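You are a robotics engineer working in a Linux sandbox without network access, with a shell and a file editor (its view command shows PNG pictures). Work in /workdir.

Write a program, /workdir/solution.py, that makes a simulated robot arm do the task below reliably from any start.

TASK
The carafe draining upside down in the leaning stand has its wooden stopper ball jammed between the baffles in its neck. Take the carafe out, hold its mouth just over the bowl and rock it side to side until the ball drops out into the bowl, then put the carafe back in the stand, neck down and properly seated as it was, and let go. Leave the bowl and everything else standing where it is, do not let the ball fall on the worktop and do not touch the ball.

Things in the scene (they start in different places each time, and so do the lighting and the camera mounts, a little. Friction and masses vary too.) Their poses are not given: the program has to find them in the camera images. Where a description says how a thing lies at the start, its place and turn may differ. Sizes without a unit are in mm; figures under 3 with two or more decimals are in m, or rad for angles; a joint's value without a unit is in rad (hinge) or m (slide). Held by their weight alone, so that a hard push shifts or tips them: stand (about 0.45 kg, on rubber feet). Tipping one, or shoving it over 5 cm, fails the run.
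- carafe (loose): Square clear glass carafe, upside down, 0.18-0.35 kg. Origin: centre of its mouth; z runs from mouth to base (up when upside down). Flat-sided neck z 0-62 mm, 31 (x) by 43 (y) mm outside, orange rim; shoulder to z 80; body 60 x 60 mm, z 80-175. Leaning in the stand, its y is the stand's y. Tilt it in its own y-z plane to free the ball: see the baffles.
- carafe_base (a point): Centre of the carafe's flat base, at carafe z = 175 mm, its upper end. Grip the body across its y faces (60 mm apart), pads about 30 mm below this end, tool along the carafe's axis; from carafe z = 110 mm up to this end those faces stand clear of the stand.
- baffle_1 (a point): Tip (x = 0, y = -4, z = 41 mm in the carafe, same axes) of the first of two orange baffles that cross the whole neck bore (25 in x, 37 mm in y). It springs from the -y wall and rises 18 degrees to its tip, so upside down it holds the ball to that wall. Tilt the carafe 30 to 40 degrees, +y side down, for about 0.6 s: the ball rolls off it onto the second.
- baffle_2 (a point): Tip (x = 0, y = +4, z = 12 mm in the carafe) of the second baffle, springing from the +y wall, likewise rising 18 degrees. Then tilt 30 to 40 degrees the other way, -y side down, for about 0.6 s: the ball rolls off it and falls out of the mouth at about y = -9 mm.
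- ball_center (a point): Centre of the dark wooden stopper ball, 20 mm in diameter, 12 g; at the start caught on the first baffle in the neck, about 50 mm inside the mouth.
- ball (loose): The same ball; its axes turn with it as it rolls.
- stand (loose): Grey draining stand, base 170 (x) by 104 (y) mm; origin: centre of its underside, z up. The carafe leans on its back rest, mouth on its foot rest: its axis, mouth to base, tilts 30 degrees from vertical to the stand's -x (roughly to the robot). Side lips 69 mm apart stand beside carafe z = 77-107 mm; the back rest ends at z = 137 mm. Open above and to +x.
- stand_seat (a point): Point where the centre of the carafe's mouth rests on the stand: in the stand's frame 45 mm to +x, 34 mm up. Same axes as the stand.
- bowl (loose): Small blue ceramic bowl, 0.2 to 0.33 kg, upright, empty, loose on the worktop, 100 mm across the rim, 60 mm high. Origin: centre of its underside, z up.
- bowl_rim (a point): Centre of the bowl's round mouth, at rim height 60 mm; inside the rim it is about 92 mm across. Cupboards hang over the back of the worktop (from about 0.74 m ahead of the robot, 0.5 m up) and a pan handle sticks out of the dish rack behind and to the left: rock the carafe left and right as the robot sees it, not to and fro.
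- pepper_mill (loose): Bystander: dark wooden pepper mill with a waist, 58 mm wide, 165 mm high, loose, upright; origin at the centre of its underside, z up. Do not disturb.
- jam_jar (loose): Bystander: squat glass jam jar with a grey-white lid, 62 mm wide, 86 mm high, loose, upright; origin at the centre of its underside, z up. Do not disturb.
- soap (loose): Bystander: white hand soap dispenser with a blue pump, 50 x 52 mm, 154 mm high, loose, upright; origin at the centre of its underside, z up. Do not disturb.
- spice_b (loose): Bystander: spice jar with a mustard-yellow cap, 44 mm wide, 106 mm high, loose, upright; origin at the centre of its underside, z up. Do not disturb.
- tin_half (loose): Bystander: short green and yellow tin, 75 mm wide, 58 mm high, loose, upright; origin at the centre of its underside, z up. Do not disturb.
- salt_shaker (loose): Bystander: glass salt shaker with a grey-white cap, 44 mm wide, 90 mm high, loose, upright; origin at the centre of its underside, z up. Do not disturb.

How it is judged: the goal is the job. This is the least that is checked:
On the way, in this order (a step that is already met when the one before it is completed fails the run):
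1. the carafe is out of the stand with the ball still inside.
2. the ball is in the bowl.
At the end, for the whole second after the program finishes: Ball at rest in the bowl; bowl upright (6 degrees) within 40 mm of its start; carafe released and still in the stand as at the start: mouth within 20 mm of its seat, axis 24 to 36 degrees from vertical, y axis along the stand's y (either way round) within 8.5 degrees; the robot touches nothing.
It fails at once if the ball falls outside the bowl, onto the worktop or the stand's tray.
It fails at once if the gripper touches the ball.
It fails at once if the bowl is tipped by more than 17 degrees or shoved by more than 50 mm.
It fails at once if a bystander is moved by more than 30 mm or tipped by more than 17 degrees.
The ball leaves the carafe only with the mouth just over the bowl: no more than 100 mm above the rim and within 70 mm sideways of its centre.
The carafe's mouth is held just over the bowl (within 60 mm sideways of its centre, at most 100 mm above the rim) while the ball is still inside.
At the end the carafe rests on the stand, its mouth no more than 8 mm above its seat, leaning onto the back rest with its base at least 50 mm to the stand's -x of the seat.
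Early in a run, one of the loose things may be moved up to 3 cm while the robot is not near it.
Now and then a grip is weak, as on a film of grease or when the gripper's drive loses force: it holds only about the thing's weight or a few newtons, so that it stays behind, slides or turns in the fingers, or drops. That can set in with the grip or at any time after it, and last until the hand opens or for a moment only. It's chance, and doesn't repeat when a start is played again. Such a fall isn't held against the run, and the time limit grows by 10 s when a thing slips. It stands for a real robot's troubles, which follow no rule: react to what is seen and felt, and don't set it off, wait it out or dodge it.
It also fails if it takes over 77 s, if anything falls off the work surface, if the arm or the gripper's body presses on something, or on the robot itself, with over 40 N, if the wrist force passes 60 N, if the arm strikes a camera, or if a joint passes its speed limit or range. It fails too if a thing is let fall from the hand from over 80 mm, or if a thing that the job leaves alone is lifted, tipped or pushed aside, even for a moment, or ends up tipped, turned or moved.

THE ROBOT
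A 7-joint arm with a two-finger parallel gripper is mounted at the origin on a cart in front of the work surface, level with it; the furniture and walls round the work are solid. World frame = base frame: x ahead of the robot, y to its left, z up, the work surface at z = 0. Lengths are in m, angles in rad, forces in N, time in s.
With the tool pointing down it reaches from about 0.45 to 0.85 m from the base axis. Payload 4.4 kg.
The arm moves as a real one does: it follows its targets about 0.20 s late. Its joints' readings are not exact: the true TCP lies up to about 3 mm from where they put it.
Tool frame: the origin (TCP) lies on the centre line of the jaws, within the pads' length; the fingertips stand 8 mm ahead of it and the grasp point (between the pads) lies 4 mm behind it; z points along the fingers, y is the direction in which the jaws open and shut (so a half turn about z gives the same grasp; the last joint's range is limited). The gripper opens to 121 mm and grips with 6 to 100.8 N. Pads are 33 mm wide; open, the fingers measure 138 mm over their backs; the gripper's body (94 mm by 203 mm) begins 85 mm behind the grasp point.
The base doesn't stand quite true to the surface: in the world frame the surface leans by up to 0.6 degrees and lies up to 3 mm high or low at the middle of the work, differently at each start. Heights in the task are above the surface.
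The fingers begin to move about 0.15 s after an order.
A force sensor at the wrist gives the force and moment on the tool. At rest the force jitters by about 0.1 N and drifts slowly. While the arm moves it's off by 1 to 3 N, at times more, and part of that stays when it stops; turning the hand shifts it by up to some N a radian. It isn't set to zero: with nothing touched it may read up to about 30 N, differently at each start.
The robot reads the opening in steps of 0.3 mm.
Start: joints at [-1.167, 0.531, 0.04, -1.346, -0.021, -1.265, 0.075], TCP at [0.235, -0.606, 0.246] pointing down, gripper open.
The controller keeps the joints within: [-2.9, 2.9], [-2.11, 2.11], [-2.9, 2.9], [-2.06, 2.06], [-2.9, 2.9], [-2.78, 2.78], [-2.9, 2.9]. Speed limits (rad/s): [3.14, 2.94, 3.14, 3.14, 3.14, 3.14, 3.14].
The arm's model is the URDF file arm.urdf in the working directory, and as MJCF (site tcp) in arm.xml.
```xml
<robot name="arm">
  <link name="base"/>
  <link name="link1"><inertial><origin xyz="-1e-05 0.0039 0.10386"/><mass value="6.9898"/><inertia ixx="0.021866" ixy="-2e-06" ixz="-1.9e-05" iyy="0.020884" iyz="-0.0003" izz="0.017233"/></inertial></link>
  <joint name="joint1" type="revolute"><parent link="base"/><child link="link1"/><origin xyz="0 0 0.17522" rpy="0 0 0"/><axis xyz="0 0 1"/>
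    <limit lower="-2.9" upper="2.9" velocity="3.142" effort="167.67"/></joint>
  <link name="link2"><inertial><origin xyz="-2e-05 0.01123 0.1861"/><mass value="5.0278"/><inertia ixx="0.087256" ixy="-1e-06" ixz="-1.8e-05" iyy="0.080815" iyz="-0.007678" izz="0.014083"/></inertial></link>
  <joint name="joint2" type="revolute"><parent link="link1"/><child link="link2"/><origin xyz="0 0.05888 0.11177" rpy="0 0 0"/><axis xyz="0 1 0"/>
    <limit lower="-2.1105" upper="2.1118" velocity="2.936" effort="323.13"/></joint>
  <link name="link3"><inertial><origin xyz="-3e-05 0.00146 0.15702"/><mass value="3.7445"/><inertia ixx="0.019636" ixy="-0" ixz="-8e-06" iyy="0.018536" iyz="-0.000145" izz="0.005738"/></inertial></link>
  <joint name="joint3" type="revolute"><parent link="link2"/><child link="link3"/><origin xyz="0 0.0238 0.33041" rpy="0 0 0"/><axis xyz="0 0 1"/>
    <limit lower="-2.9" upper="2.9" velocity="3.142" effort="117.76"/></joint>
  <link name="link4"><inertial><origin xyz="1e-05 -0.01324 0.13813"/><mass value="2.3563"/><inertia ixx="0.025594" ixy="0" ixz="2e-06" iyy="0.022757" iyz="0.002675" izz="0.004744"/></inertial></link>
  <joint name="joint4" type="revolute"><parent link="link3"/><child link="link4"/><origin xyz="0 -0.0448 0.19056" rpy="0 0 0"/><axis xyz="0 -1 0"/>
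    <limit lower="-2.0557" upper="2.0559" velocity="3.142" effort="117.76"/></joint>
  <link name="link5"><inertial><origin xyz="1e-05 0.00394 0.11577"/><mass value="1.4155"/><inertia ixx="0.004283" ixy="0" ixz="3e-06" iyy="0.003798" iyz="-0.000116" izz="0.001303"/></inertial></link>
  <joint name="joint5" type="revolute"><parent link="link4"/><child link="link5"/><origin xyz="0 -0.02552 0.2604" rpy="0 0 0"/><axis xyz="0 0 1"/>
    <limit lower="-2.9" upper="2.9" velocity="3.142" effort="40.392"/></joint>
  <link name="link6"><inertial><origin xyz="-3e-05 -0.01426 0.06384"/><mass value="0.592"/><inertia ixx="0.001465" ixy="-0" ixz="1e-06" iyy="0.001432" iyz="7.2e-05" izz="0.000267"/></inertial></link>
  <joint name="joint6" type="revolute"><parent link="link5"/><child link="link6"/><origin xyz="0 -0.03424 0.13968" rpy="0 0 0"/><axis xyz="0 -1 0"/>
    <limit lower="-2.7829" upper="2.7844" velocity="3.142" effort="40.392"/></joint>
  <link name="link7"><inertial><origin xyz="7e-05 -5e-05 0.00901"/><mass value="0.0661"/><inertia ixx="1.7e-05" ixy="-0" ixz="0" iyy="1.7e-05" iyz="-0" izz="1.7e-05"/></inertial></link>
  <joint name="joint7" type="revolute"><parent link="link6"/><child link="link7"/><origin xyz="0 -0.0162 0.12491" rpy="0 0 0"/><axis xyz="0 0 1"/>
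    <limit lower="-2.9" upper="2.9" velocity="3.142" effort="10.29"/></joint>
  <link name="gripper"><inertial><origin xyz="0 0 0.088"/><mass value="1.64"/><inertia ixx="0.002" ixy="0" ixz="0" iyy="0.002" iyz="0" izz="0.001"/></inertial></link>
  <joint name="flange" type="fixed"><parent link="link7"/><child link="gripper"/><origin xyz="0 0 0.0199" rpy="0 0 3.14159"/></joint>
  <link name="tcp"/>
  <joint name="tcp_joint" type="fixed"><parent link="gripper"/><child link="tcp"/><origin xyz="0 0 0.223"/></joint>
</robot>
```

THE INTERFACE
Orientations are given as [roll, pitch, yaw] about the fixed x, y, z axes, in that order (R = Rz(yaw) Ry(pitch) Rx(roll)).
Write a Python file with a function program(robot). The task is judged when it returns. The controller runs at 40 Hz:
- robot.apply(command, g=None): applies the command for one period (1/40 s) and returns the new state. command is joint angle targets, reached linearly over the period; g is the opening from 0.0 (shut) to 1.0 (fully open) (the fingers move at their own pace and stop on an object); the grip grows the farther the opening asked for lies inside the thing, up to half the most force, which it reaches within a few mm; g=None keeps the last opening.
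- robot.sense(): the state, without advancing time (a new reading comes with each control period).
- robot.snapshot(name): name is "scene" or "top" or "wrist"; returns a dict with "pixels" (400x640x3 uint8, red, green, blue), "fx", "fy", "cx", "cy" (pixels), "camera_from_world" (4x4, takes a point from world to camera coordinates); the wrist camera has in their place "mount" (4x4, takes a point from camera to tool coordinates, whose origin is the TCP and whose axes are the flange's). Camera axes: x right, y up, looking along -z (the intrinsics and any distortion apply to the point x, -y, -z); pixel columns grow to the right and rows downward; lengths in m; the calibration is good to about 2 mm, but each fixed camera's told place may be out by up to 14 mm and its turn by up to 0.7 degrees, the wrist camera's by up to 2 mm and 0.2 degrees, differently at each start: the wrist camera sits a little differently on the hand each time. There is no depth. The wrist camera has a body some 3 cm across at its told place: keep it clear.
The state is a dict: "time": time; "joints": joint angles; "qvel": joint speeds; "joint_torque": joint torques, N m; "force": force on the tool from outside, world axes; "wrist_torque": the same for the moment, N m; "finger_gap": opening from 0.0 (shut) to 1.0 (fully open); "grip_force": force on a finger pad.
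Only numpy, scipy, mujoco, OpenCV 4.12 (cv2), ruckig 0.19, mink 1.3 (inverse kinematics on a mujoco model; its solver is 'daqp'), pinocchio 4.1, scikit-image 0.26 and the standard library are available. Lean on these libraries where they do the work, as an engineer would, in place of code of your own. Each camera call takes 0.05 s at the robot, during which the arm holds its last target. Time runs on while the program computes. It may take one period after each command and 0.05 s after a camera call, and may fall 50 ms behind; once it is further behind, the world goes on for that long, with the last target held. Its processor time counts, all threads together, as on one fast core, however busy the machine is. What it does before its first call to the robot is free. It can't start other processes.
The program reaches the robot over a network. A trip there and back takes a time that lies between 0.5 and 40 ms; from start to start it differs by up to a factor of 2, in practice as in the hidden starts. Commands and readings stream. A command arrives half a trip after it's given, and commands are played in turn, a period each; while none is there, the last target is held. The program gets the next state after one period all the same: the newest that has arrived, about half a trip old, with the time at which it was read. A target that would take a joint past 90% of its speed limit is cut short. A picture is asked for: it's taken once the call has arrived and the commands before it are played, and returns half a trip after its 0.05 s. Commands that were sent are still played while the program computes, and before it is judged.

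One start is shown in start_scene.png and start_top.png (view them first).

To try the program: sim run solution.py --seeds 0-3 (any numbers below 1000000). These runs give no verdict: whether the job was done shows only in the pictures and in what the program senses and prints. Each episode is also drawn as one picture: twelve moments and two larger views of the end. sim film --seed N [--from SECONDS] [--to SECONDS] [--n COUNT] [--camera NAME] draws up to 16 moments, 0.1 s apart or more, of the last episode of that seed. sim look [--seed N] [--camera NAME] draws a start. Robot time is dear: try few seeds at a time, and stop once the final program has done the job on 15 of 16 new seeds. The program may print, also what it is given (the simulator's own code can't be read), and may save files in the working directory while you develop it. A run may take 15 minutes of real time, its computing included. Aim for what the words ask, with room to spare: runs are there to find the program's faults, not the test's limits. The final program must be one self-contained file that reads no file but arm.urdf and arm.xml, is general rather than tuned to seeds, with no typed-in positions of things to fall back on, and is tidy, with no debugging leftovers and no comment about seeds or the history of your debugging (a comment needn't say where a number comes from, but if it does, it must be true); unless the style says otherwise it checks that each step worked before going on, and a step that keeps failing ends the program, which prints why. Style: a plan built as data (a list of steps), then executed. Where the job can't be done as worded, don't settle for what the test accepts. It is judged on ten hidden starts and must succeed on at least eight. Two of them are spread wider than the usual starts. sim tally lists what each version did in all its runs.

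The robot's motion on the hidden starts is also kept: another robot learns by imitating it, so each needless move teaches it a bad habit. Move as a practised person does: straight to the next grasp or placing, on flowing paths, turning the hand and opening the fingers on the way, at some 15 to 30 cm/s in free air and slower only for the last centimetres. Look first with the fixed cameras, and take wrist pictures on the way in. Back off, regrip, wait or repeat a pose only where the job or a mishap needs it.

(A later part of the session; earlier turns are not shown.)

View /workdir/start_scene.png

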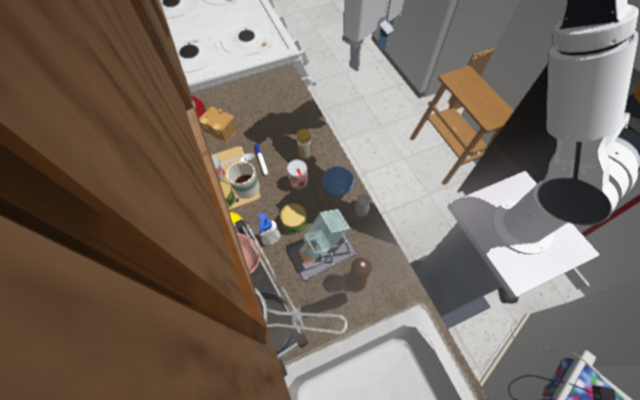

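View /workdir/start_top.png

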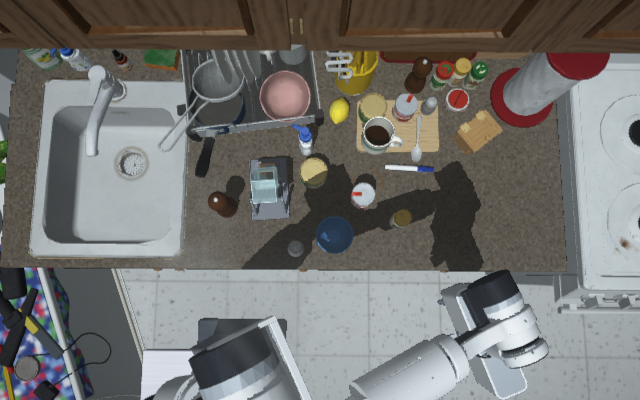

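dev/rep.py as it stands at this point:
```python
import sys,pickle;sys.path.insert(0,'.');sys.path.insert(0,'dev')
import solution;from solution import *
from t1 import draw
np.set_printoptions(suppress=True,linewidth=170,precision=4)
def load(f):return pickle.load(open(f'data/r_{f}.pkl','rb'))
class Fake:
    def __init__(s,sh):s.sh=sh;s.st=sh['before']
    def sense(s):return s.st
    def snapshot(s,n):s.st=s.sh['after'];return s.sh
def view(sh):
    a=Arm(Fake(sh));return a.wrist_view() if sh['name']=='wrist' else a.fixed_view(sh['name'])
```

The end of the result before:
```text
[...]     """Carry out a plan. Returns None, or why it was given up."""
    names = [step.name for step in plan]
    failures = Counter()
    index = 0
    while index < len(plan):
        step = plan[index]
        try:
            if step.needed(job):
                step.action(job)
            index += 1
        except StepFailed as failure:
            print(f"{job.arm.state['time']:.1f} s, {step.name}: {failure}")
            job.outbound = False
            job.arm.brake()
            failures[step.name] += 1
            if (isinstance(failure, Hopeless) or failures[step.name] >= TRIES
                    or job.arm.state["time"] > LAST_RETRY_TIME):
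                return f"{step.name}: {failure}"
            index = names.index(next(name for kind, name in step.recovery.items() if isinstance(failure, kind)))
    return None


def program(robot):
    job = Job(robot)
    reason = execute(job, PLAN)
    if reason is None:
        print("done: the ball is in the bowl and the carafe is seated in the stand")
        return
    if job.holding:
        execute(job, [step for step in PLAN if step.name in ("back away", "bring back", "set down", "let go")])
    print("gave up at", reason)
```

```bash
cd /workdir; cat > dev/t10.py <<'E'
from rep import *
rng=np.random.default_rng(1)
for f,sk in [(38053,.4),(10598,0),(80822,0),(17145,.49),(6630,.5),(20351,.25),(85925,.45),(2851,.41),(37533,.34)]:
    W=[s for s in load(f)['shots'] if s['name']=='wrist' and s['before']['grip_force']>10]
    v=view(W[0]);h=locate_in_hand(v,hold_pose(sk));st=v.tool@h@inv(SEAT);st=frame(st[:3,3],coordinates(st)[3])
    for s in W:
        v=view(s);h=locate_in_hand(v,h);c=coordinates(v.tool@h)
        if c[2]<.15:continue
        v.hide(transform(v.tool@h,np.vstack([BODY,NECK])));Arm(Fake(s)).hide_fingers(v);o=[]
        for k in range(5):
            g=st if k==0 else shifted(st,np.r_[rng.uniform(-.022,.022,2),0])
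            r=locate(v,TRAY_MODEL,g,.04,(-5,0,5),height_spread=.0005)
            o.append('  -  ' if r is None else '%5.1f'%(norm((r-st)[:2,3])*1000))
        print(f,'%.1f d=%.2f'%(s['before']['time'],norm(c[:2]-st[:2,3])),'front',sample(v.clear,v.project(transform(st,[[.08,0,.008]])))[0],*o)
E
python3 dev/t10.py
```

```text
38053 5.3 d=0.08 front 0   1.9   1.9   1.9   1.8   1.9
38053 10.8 d=0.17 front 1   2.2   2.3   2.2   2.2   2.3
10598 5.7 d=0.26 front 1   4.8   4.8   4.8   4.8   4.8
10598 11.9 d=0.14 front 1   3.2   3.5   3.5   -     3.3
80822 4.3 d=0.05 front 0   -     -     -     -     -  
80822 4.8 d=0.10 front 0   -     -     -     -     -  
80822 9.7 d=0.21 front 1   -     -     -     -     -  
17145 4.8 d=0.05 front 1   3.2   3.2   3.2   -     3.2
17145 5.7 d=0.19 front 1   3.9   3.9   3.9   3.9   4.0
17145 11.0 d=0.20 front 1   1.9   1.9   2.0   1.9   1.9
6630 5.2 d=0.04 front 1   2.4   2.3   2.3   2.4   2.3
6630 6.1 d=0.21 front 1   1.0   1.0   1.0   1.0   1.0
6630 11.6 d=0.19 front 1   1.0   1.1   1.1   1.0   1.0
20351 4.4 d=0.04 front 0   -     -     -     -     -  
20351 4.9 d=0.09 front 1   1.7   1.7   1.7   1.7   1.7
20351 10.0 d=0.19 front 1   2.6   2.6   2.6   2.6   2.6
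85925 8.7 d=0.05 front 0   2.8   -     2.9   2.8   2.8
85925 11.6 d=0.14 front 1   3.6   3.7   3.7   3.7   3.6
85925 17.2 d=0.05 front 0   2.9   2.9   2.9   3.0   2.9
85925 22.0 d=0.14 front 0   3.4   -     -     -     -  
2851 8.9 d=0.05 front 0   2.1   2.1   2.1   2.1   2.2
2851 14.1 d=0.20 front 1   2.1   2.1   2.1   2.1   2.1
37533 4.5 d=0.05 front 0   -     -     -     -     -  
37533 9.2 d=0.14 front 0   -     -     -     -     -  
37533 9.2 d=0.13 front 0   -     -     -     -     -
```

```bash
cd /workdir; sim run solution.py --seeds 101-104
```

```text
seed 101: ran (14.68 s)
  peaks (forces smoothed over 0.04 s; joint_speed as a share of its limit): {'wrist_N': 7.37, 'joint_speed': 0.46}
  printed:
    done: the ball is in the bowl and the carafe is seated in the stand
seed 102: ran (15.23 s)
  peaks (forces smoothed over 0.04 s; joint_speed as a share of its limit): {'wrist_N': 7.12, 'joint_speed': 0.43}
  printed:
    done: the ball is in the bowl and the carafe is seated in the stand
seed 103: ran (14.16 s)
  peaks (forces smoothed over 0.04 s; joint_speed as a share of its limit): {'wrist_N': 7.21, 'joint_speed': 0.55}
  printed:
    done: the ball is in the bowl and the carafe is seated in the stand
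seed 104: ran (13.96 s)
  peaks (forces smoothed over 0.04 s; joint_speed as a share of its limit): {'wrist_N': 7.22, 'joint_speed': 0.49}
  printed:
    done: the ball is in the bowl and the carafe is seated in the stand
seed 101 drawn, picture: /workdir/pics/film_19_101.png
seed 102 drawn, picture: /workdir/pics/film_19_102.png
seed 103 drawn, picture: /workdir/pics/film_19_103.png
seed 104 drawn, picture: /workdir/pics/film_19_104.png
4 run
```

```bash
cd /workdir; cat > dev/cmp.py <<'E'
import sys,glob,cv2,subprocess,os,numpy as np
rows=[]
for s in sys.argv[1:]:
    f=max(glob.glob(f'pics/film_*_{s}.png'),key=os.path.getmtime);F=cv2.imread(f)
    p=subprocess.run(['sim','look','--seed',s,'--camera','top'],capture_output=True,text=True).stdout.split()[1]
    a=cv2.imread(p);e=F[675:,600:];k=450/400
    a=cv2.resize(a,None,fx=k,fy=k,interpolation=cv2.INTER_AREA)[:,60:660]
    # register on the fixed back of the kitchen
    g=lambda x:cv2.cvtColor(x,cv2.COLOR_BGR2GRAY).astype(np.float32)
    _,W=cv2.findTransformECC(g(e)[40:160],g(a)[40:160],np.eye(2,3,dtype=np.float32),cv2.MOTION_TRANSLATION)
    a=cv2.warpAffine(a,W,(600,450),flags=cv2.INTER_LINEAR|cv2.WARP_INVERSE_MAP)
    c=lambda x:cv2.resize(x[110:320,130:460],None,fx=1.4,fy=1.4)
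    rows.append(np.hstack([c(a),c(e),c(cv2.absdiff(a,e)*2),cv2.resize(F[675:,:600][:330],(534,294))]))
cv2.imwrite('dev/m.png',np.vstack(rows))
E
python3 dev/cmp.py 101 102 103 104
```

View /workdir/dev/m.png

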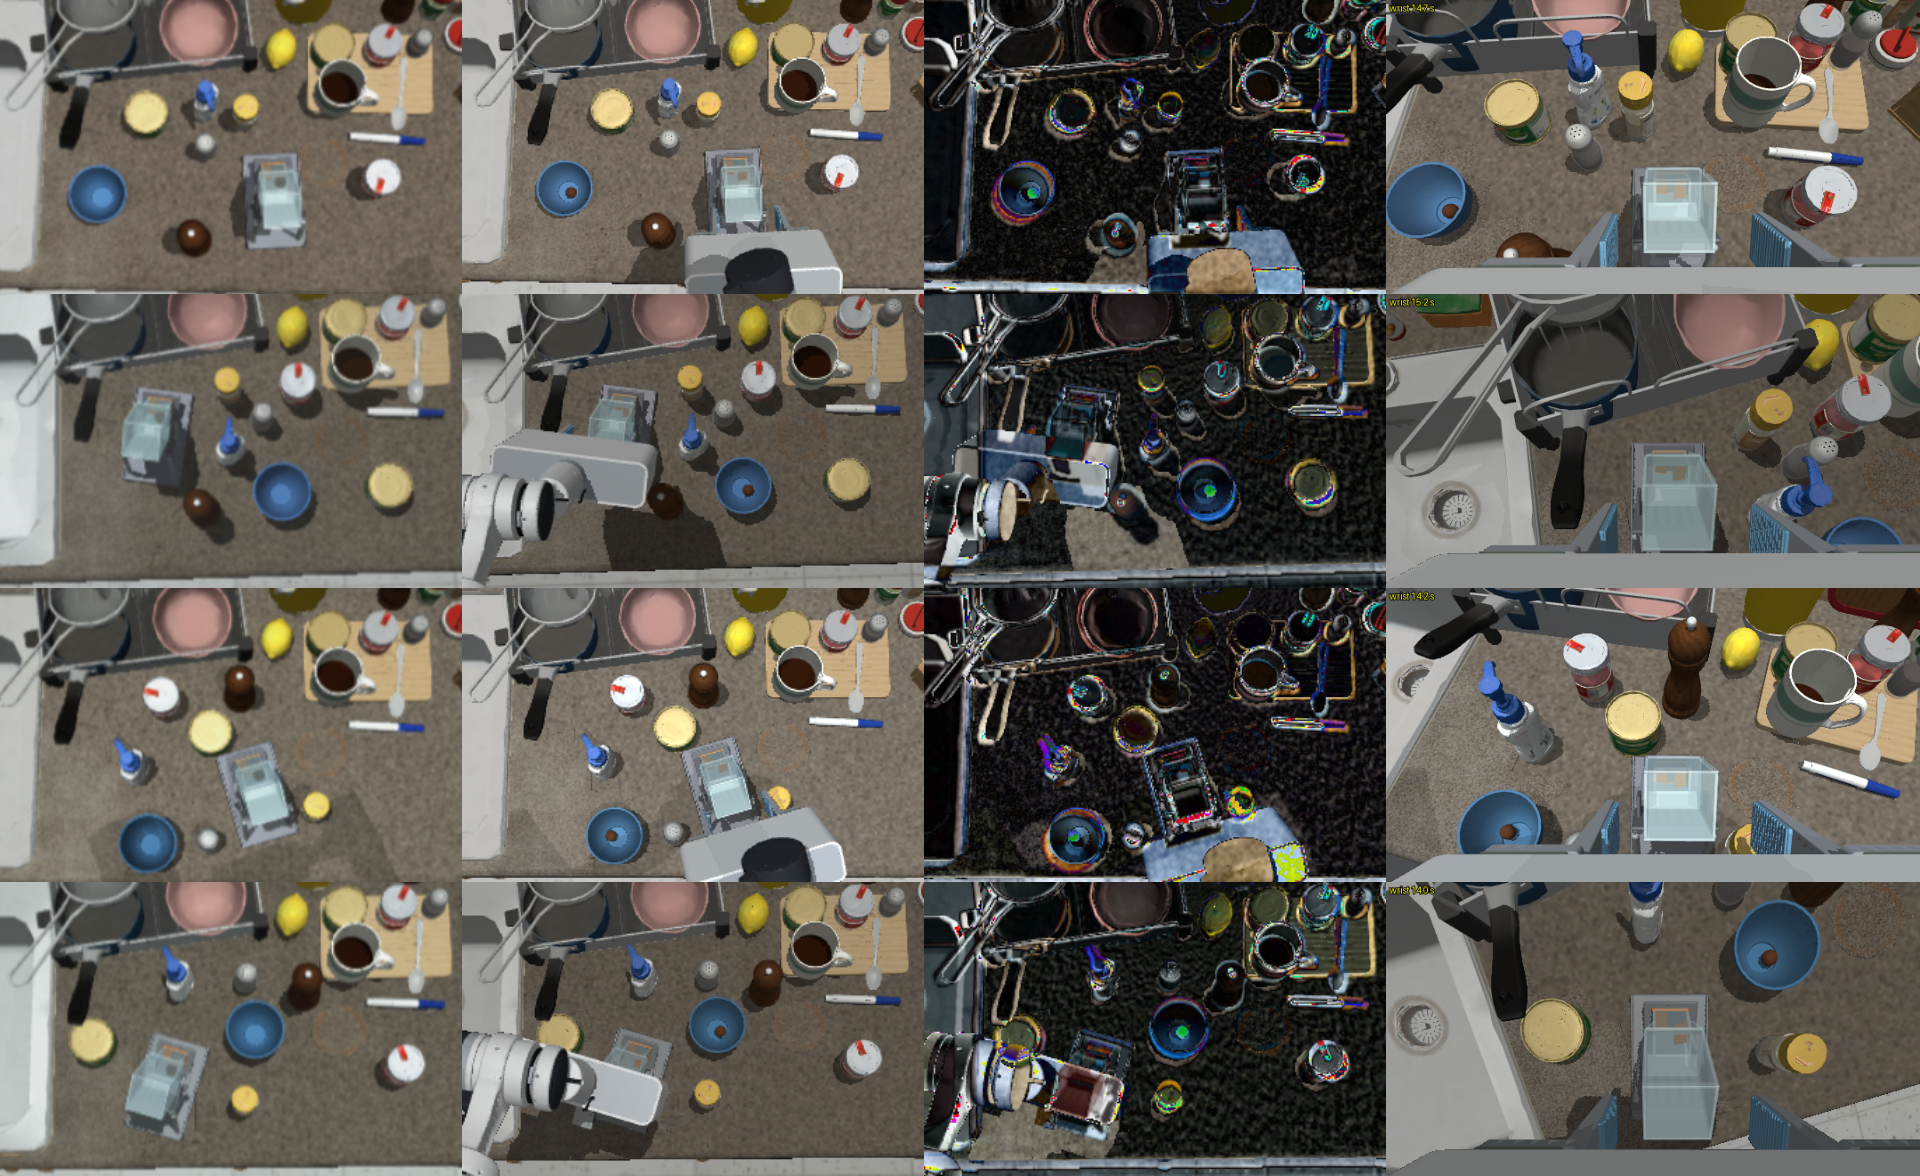

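```bash
cd /workdir; sed -i 's/k=450\/400/k=1.097/; s/\[:,60:660\]/;a=cv2.copyMakeBorder(a,6,20,0,0,cv2.BORDER_REPLICATE)[:450,51:651]/; s/g(e)\[40:160\],g(a)\[40:160\]/g(e)[:175],g(a)[:175]/; s/MOTION_TRANSLATION/MOTION_AFFINE/' dev/cmp.py; sim run solution.py --seeds 105-110; python3 dev/cmp.py 105 106 107 108 109 110
```

View /workdir/dev/m.png

```text
seed 105: ran (19.42 s)
  peaks (forces smoothed over 0.04 s; joint_speed as a share of its limit): {'wrist_N': 7.29, 'joint_speed': 0.54}
  printed:
    4.1 s, lift: the grip is weak
    5.7 s, inspect: the ball is still in the carafe
    done: the ball is in the bowl and the carafe is seated in the stand
seed 106: ran (13.71 s)
  peaks (forces smoothed over 0.04 s; joint_speed as a share of its limit): {'wrist_N': 7.48, 'joint_speed': 0.55}
  printed:
    done: the ball is in the bowl and the carafe is seated in the stand
seed 107: ran (15.48 s)
  peaks (forces smoothed over 0.04 s; joint_speed as a share of its limit): {'wrist_N': 8.13, 'joint_speed': 0.54}
  printed:
    done: the ball is in the bowl and the carafe is seated in the stand
seed 108: ran (15.87 s)
  peaks (forces smoothed over 0.04 s; joint_speed as a share of its limit): {'wrist_N': 6.76, 'joint_speed': 0.5}
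  printed:
    done: the ball is in the bowl and the carafe is seated in the stand
seed 109: ran (13.8 s)
  peaks (forces smoothed over 0.04 s; joint_speed as a share of its limit): {'wrist_N': 6.82, 'joint_speed': 0.47}
  printed:
    done: the ball is in the bowl and the carafe is seated in the stand
seed 110: ran (14.58 s)
  peaks (forces smoothed over 0.04 s; joint_speed as a share of its limit): {'wrist_N': 6.57, 'joint_speed': 0.43}
  printed:
    done: the ball is in the bowl and the carafe is seated in the stand
seed 105 drawn, picture: /workdir/pics/film_25_105.png
seed 106 drawn, picture: /workdir/pics/film_25_106.png
seed 107 drawn, picture: /workdir/pics/film_25_107.png
seed 108 drawn, picture: /workdir/pics/film_25_108.png
seed 109 drawn, picture: /workdir/pics/film_25_109.png
seed 110 drawn, picture: /workdir/pics/film_25_110.png
6 run
```

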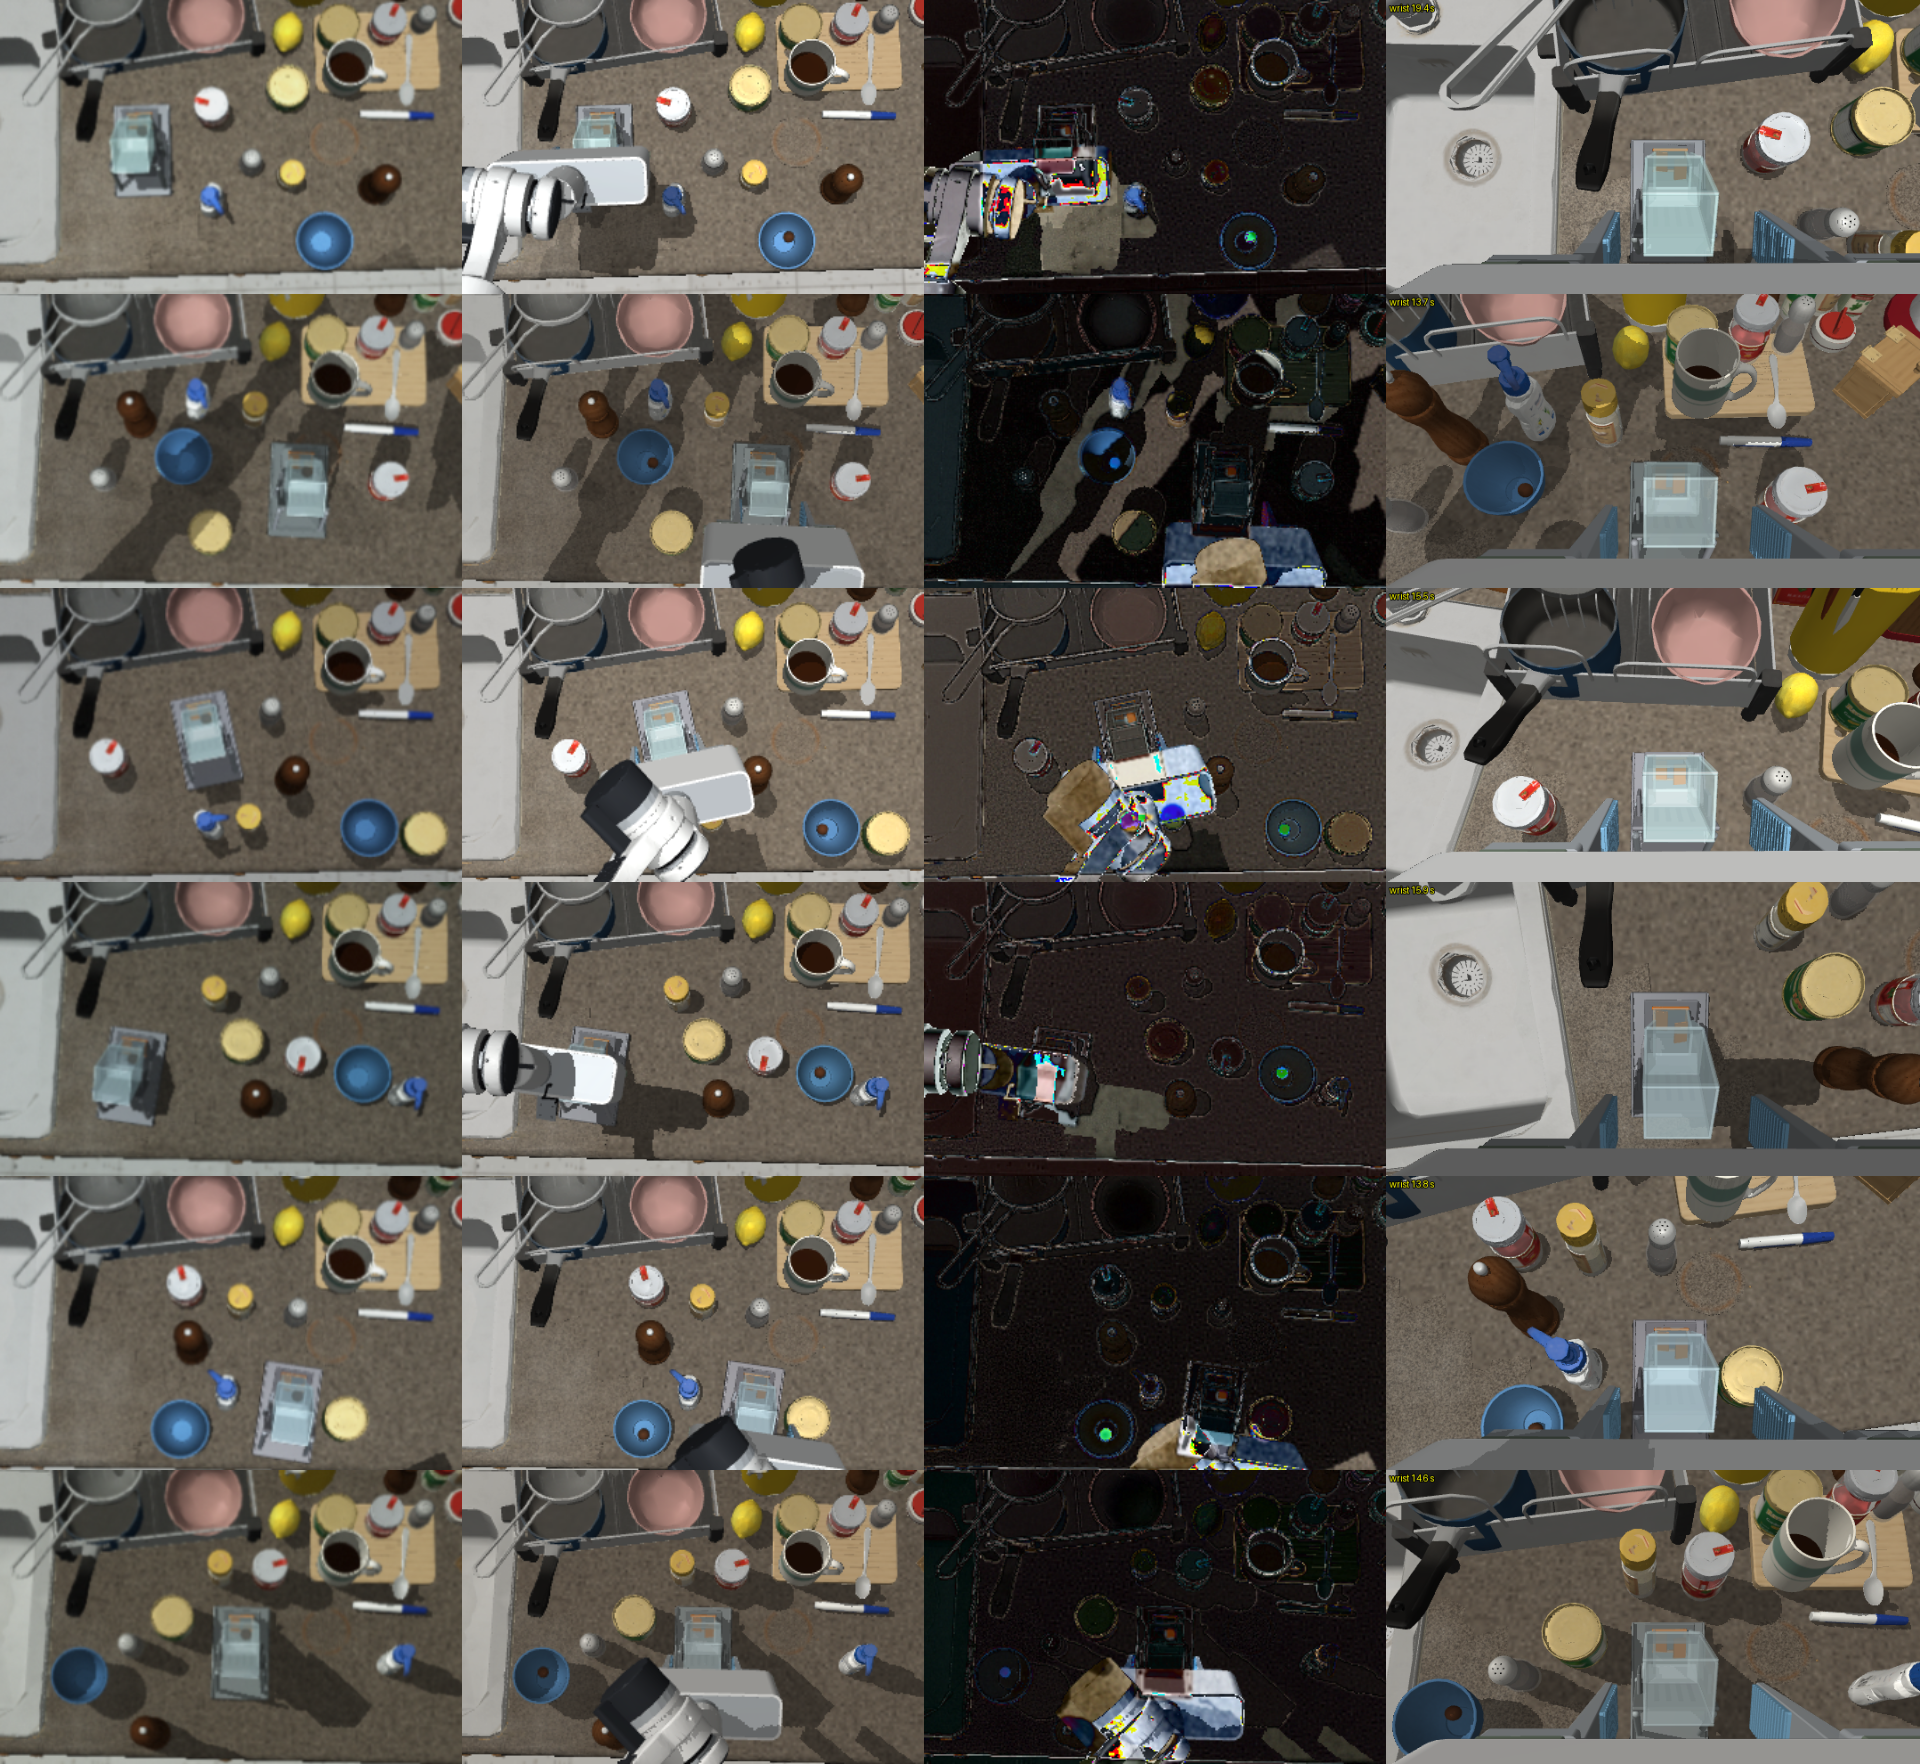

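```bash
cd /workdir; sim run solution.py --seeds 111-116; python3 dev/cmp.py 111 112 113 114 115 116
```

View /workdir/dev/m.png

```text
seed 111: ran (16.39 s)
  peaks (forces smoothed over 0.04 s; joint_speed as a share of its limit): {'wrist_N': 6.55, 'joint_speed': 0.51}
  printed:
    done: the ball is in the bowl and the carafe is seated in the stand
seed 112: ran (15.18 s)
  peaks (forces smoothed over 0.04 s; joint_speed as a share of its limit): {'wrist_N': 6.69, 'joint_speed': 0.47}
  printed:
    done: the ball is in the bowl and the carafe is seated in the stand
seed 113: ran (15.52 s)
  peaks (forces smoothed over 0.04 s; joint_speed as a share of its limit): {'wrist_N': 6.56, 'joint_speed': 0.42}
  printed:
    done: the ball is in the bowl and the carafe is seated in the stand
seed 114: ran (13.81 s)
  peaks (forces smoothed over 0.04 s; joint_speed as a share of its limit): {'wrist_N': 7.07, 'joint_speed': 0.52}
  printed:
    done: the ball is in the bowl and the carafe is seated in the stand
seed 115: ran (14.59 s)
  peaks (forces smoothed over 0.04 s; joint_speed as a share of its limit): {'wrist_N': 7.13, 'joint_speed': 0.55}
  printed:
    done: the ball is in the bowl and the carafe is seated in the stand
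seed 116: ran (16.29 s)
  peaks (forces smoothed over 0.04 s; joint_speed as a share of its limit): {'wrist_N': 6.54, 'joint_speed': 0.55}
  printed:
    done: the ball is in the bowl and the carafe is seated in the stand
seed 111 drawn, picture: /workdir/pics/film_31_111.png
seed 112 drawn, picture: /workdir/pics/film_31_112.png
seed 113 drawn, picture: /workdir/pics/film_31_113.png
seed 114 drawn, picture: /workdir/pics/film_31_114.png
seed 115 drawn, picture: /workdir/pics/film_31_115.png
seed 116 drawn, picture: /workdir/pics/film_31_116.png
6 run
```

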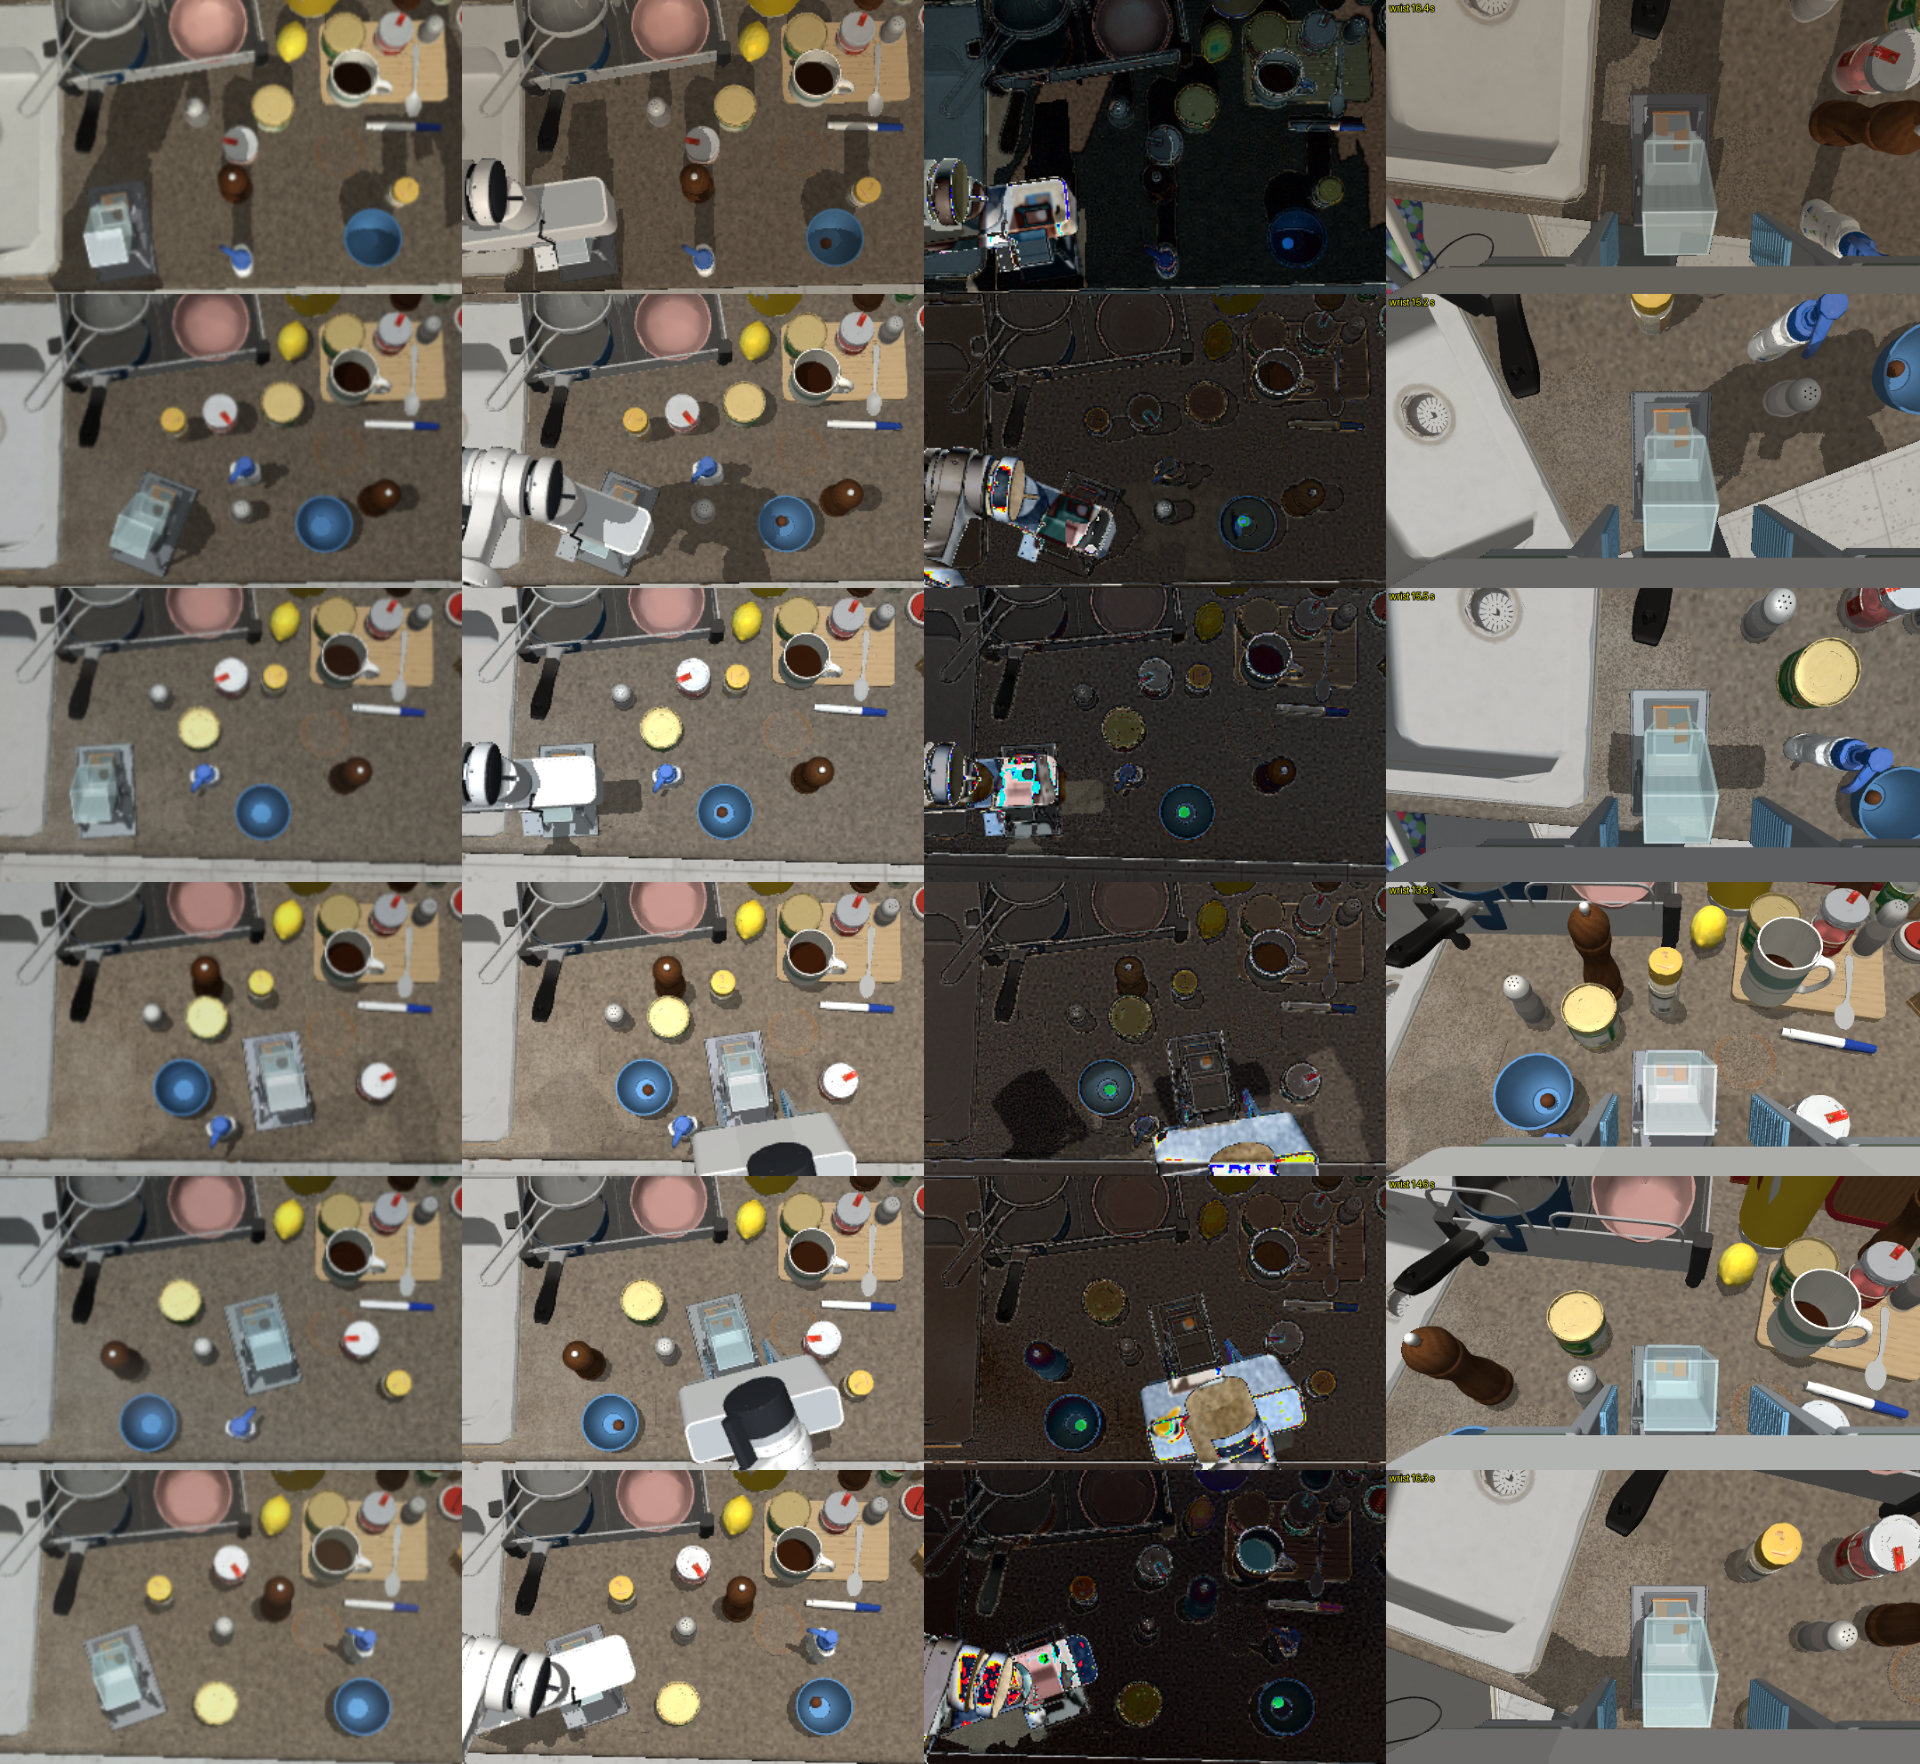

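```bash
cd /workdir; for s in "114 12.9 13.8" "104 13.05 13.95" "112 14.25 15.15"; do set -- $s; p=$(sim film --seed $1 --from $2 --to $3 --n 4 --camera top | awk '{print $2}'); cp $p dev/e$1.png; done
python3 -c "
import cv2,numpy as np
for s in (114,104,112):
    im=cv2.imread(f'dev/e{s}.png').astype(np.float32);H,W=im.shape[:2];o=[]
    nc=4 if H<300 else 2;w=W//nc;h=H//(4//nc)
    for k in range(4):
        t=im[k//nc*h:k//nc*h+h,k%nc*w:k%nc*w+w];b=np.log((t[...,0]+6)/(t[...,2]+6))
        if k==0:y,x=np.unravel_index(cv2.blur((b>.4)*1.,(w//20,w//20)).argmax(),b.shape);r=w//50
        m=np.clip(.3-b[y-r:y+r+1,x-r:x+r+1],0,None);g=np.mgrid[:2*r+1,:2*r+1];o.append(((g*m).sum((1,2))/m.sum()).round(2).tolist())
    print(s,im.shape,o)"
grep -n -i 'dev\|seed\|debug' solution.py; grep -n 'import\|open(\|from_xml' solution.py; wc -l solution.py; sim tally | tail -15
```

```text
114 (900, 1200, 3) [[13.01, 14.26], [13.01, 14.26], [13.01, 14.26], [13.01, 14.26]]
104 (900, 1200, 3) [[16.06, 14.28], [16.06, 14.28], [16.06, 14.28], [16.06, 14.28]]
112 (900, 1200, 3) [[9.83, 8.83], [9.83, 8.83], [9.82, 8.84], [9.82, 8.84]]
6:import itertools
7:from collections import Counter
8:from dataclasses import dataclass
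9:from typing import Callable
11:import cv2
12:import mink
13:import mujoco
14:import numpy as np
15:import ruckig
16:from scipy.spatial.transform import Rotation
381:MODEL = mujoco.MjModel.from_xml_path("arm.xml")
961 solution.py
version 1, dev/cap0.py: 2 runs, on seeds 0-1; peak wrist force 0 N, highest fall 0 mm, largest shift of a thing to be left alone 0 mm
version 2, dev/cap1.py: 4 runs, on seeds 0-1,20,25; peak wrist force 2 N, highest fall 0 mm, largest shift of a thing to be left alone 0 mm
version 3, dev/logged.py: 2 runs, on seeds 0-1; peak wrist force 6 N, highest fall 58 mm, largest shift of a thing to be left alone 0 mm
version 4, dev/logged.py: 4 runs, on seeds 7,20,25,30; peak wrist force 7 N, highest fall 76 mm, largest shift of a thing to be left alone 0 mm
version 5, dev/faultA.py: 1 runs, on seeds 4; peak wrist force 6 N, highest fall 47 mm, largest shift of a thing to be left alone 0 mm
version 6, dev/faultC.py: 1 runs, on seeds 2; peak wrist force 7 N, highest fall 47 mm, largest shift of a thing to be left alone 30 mm
version 7, dev/faultC.py: 1 runs, on seeds 6; peak wrist force 7 N, highest fall 49 mm, largest shift of a thing to be left alone 0 mm
version 8, solution.py as it stands: 16 runs, on seeds 101-116; peak wrist force 8 N, highest fall 70 mm, largest shift of a thing to be left alone 0 mm
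```

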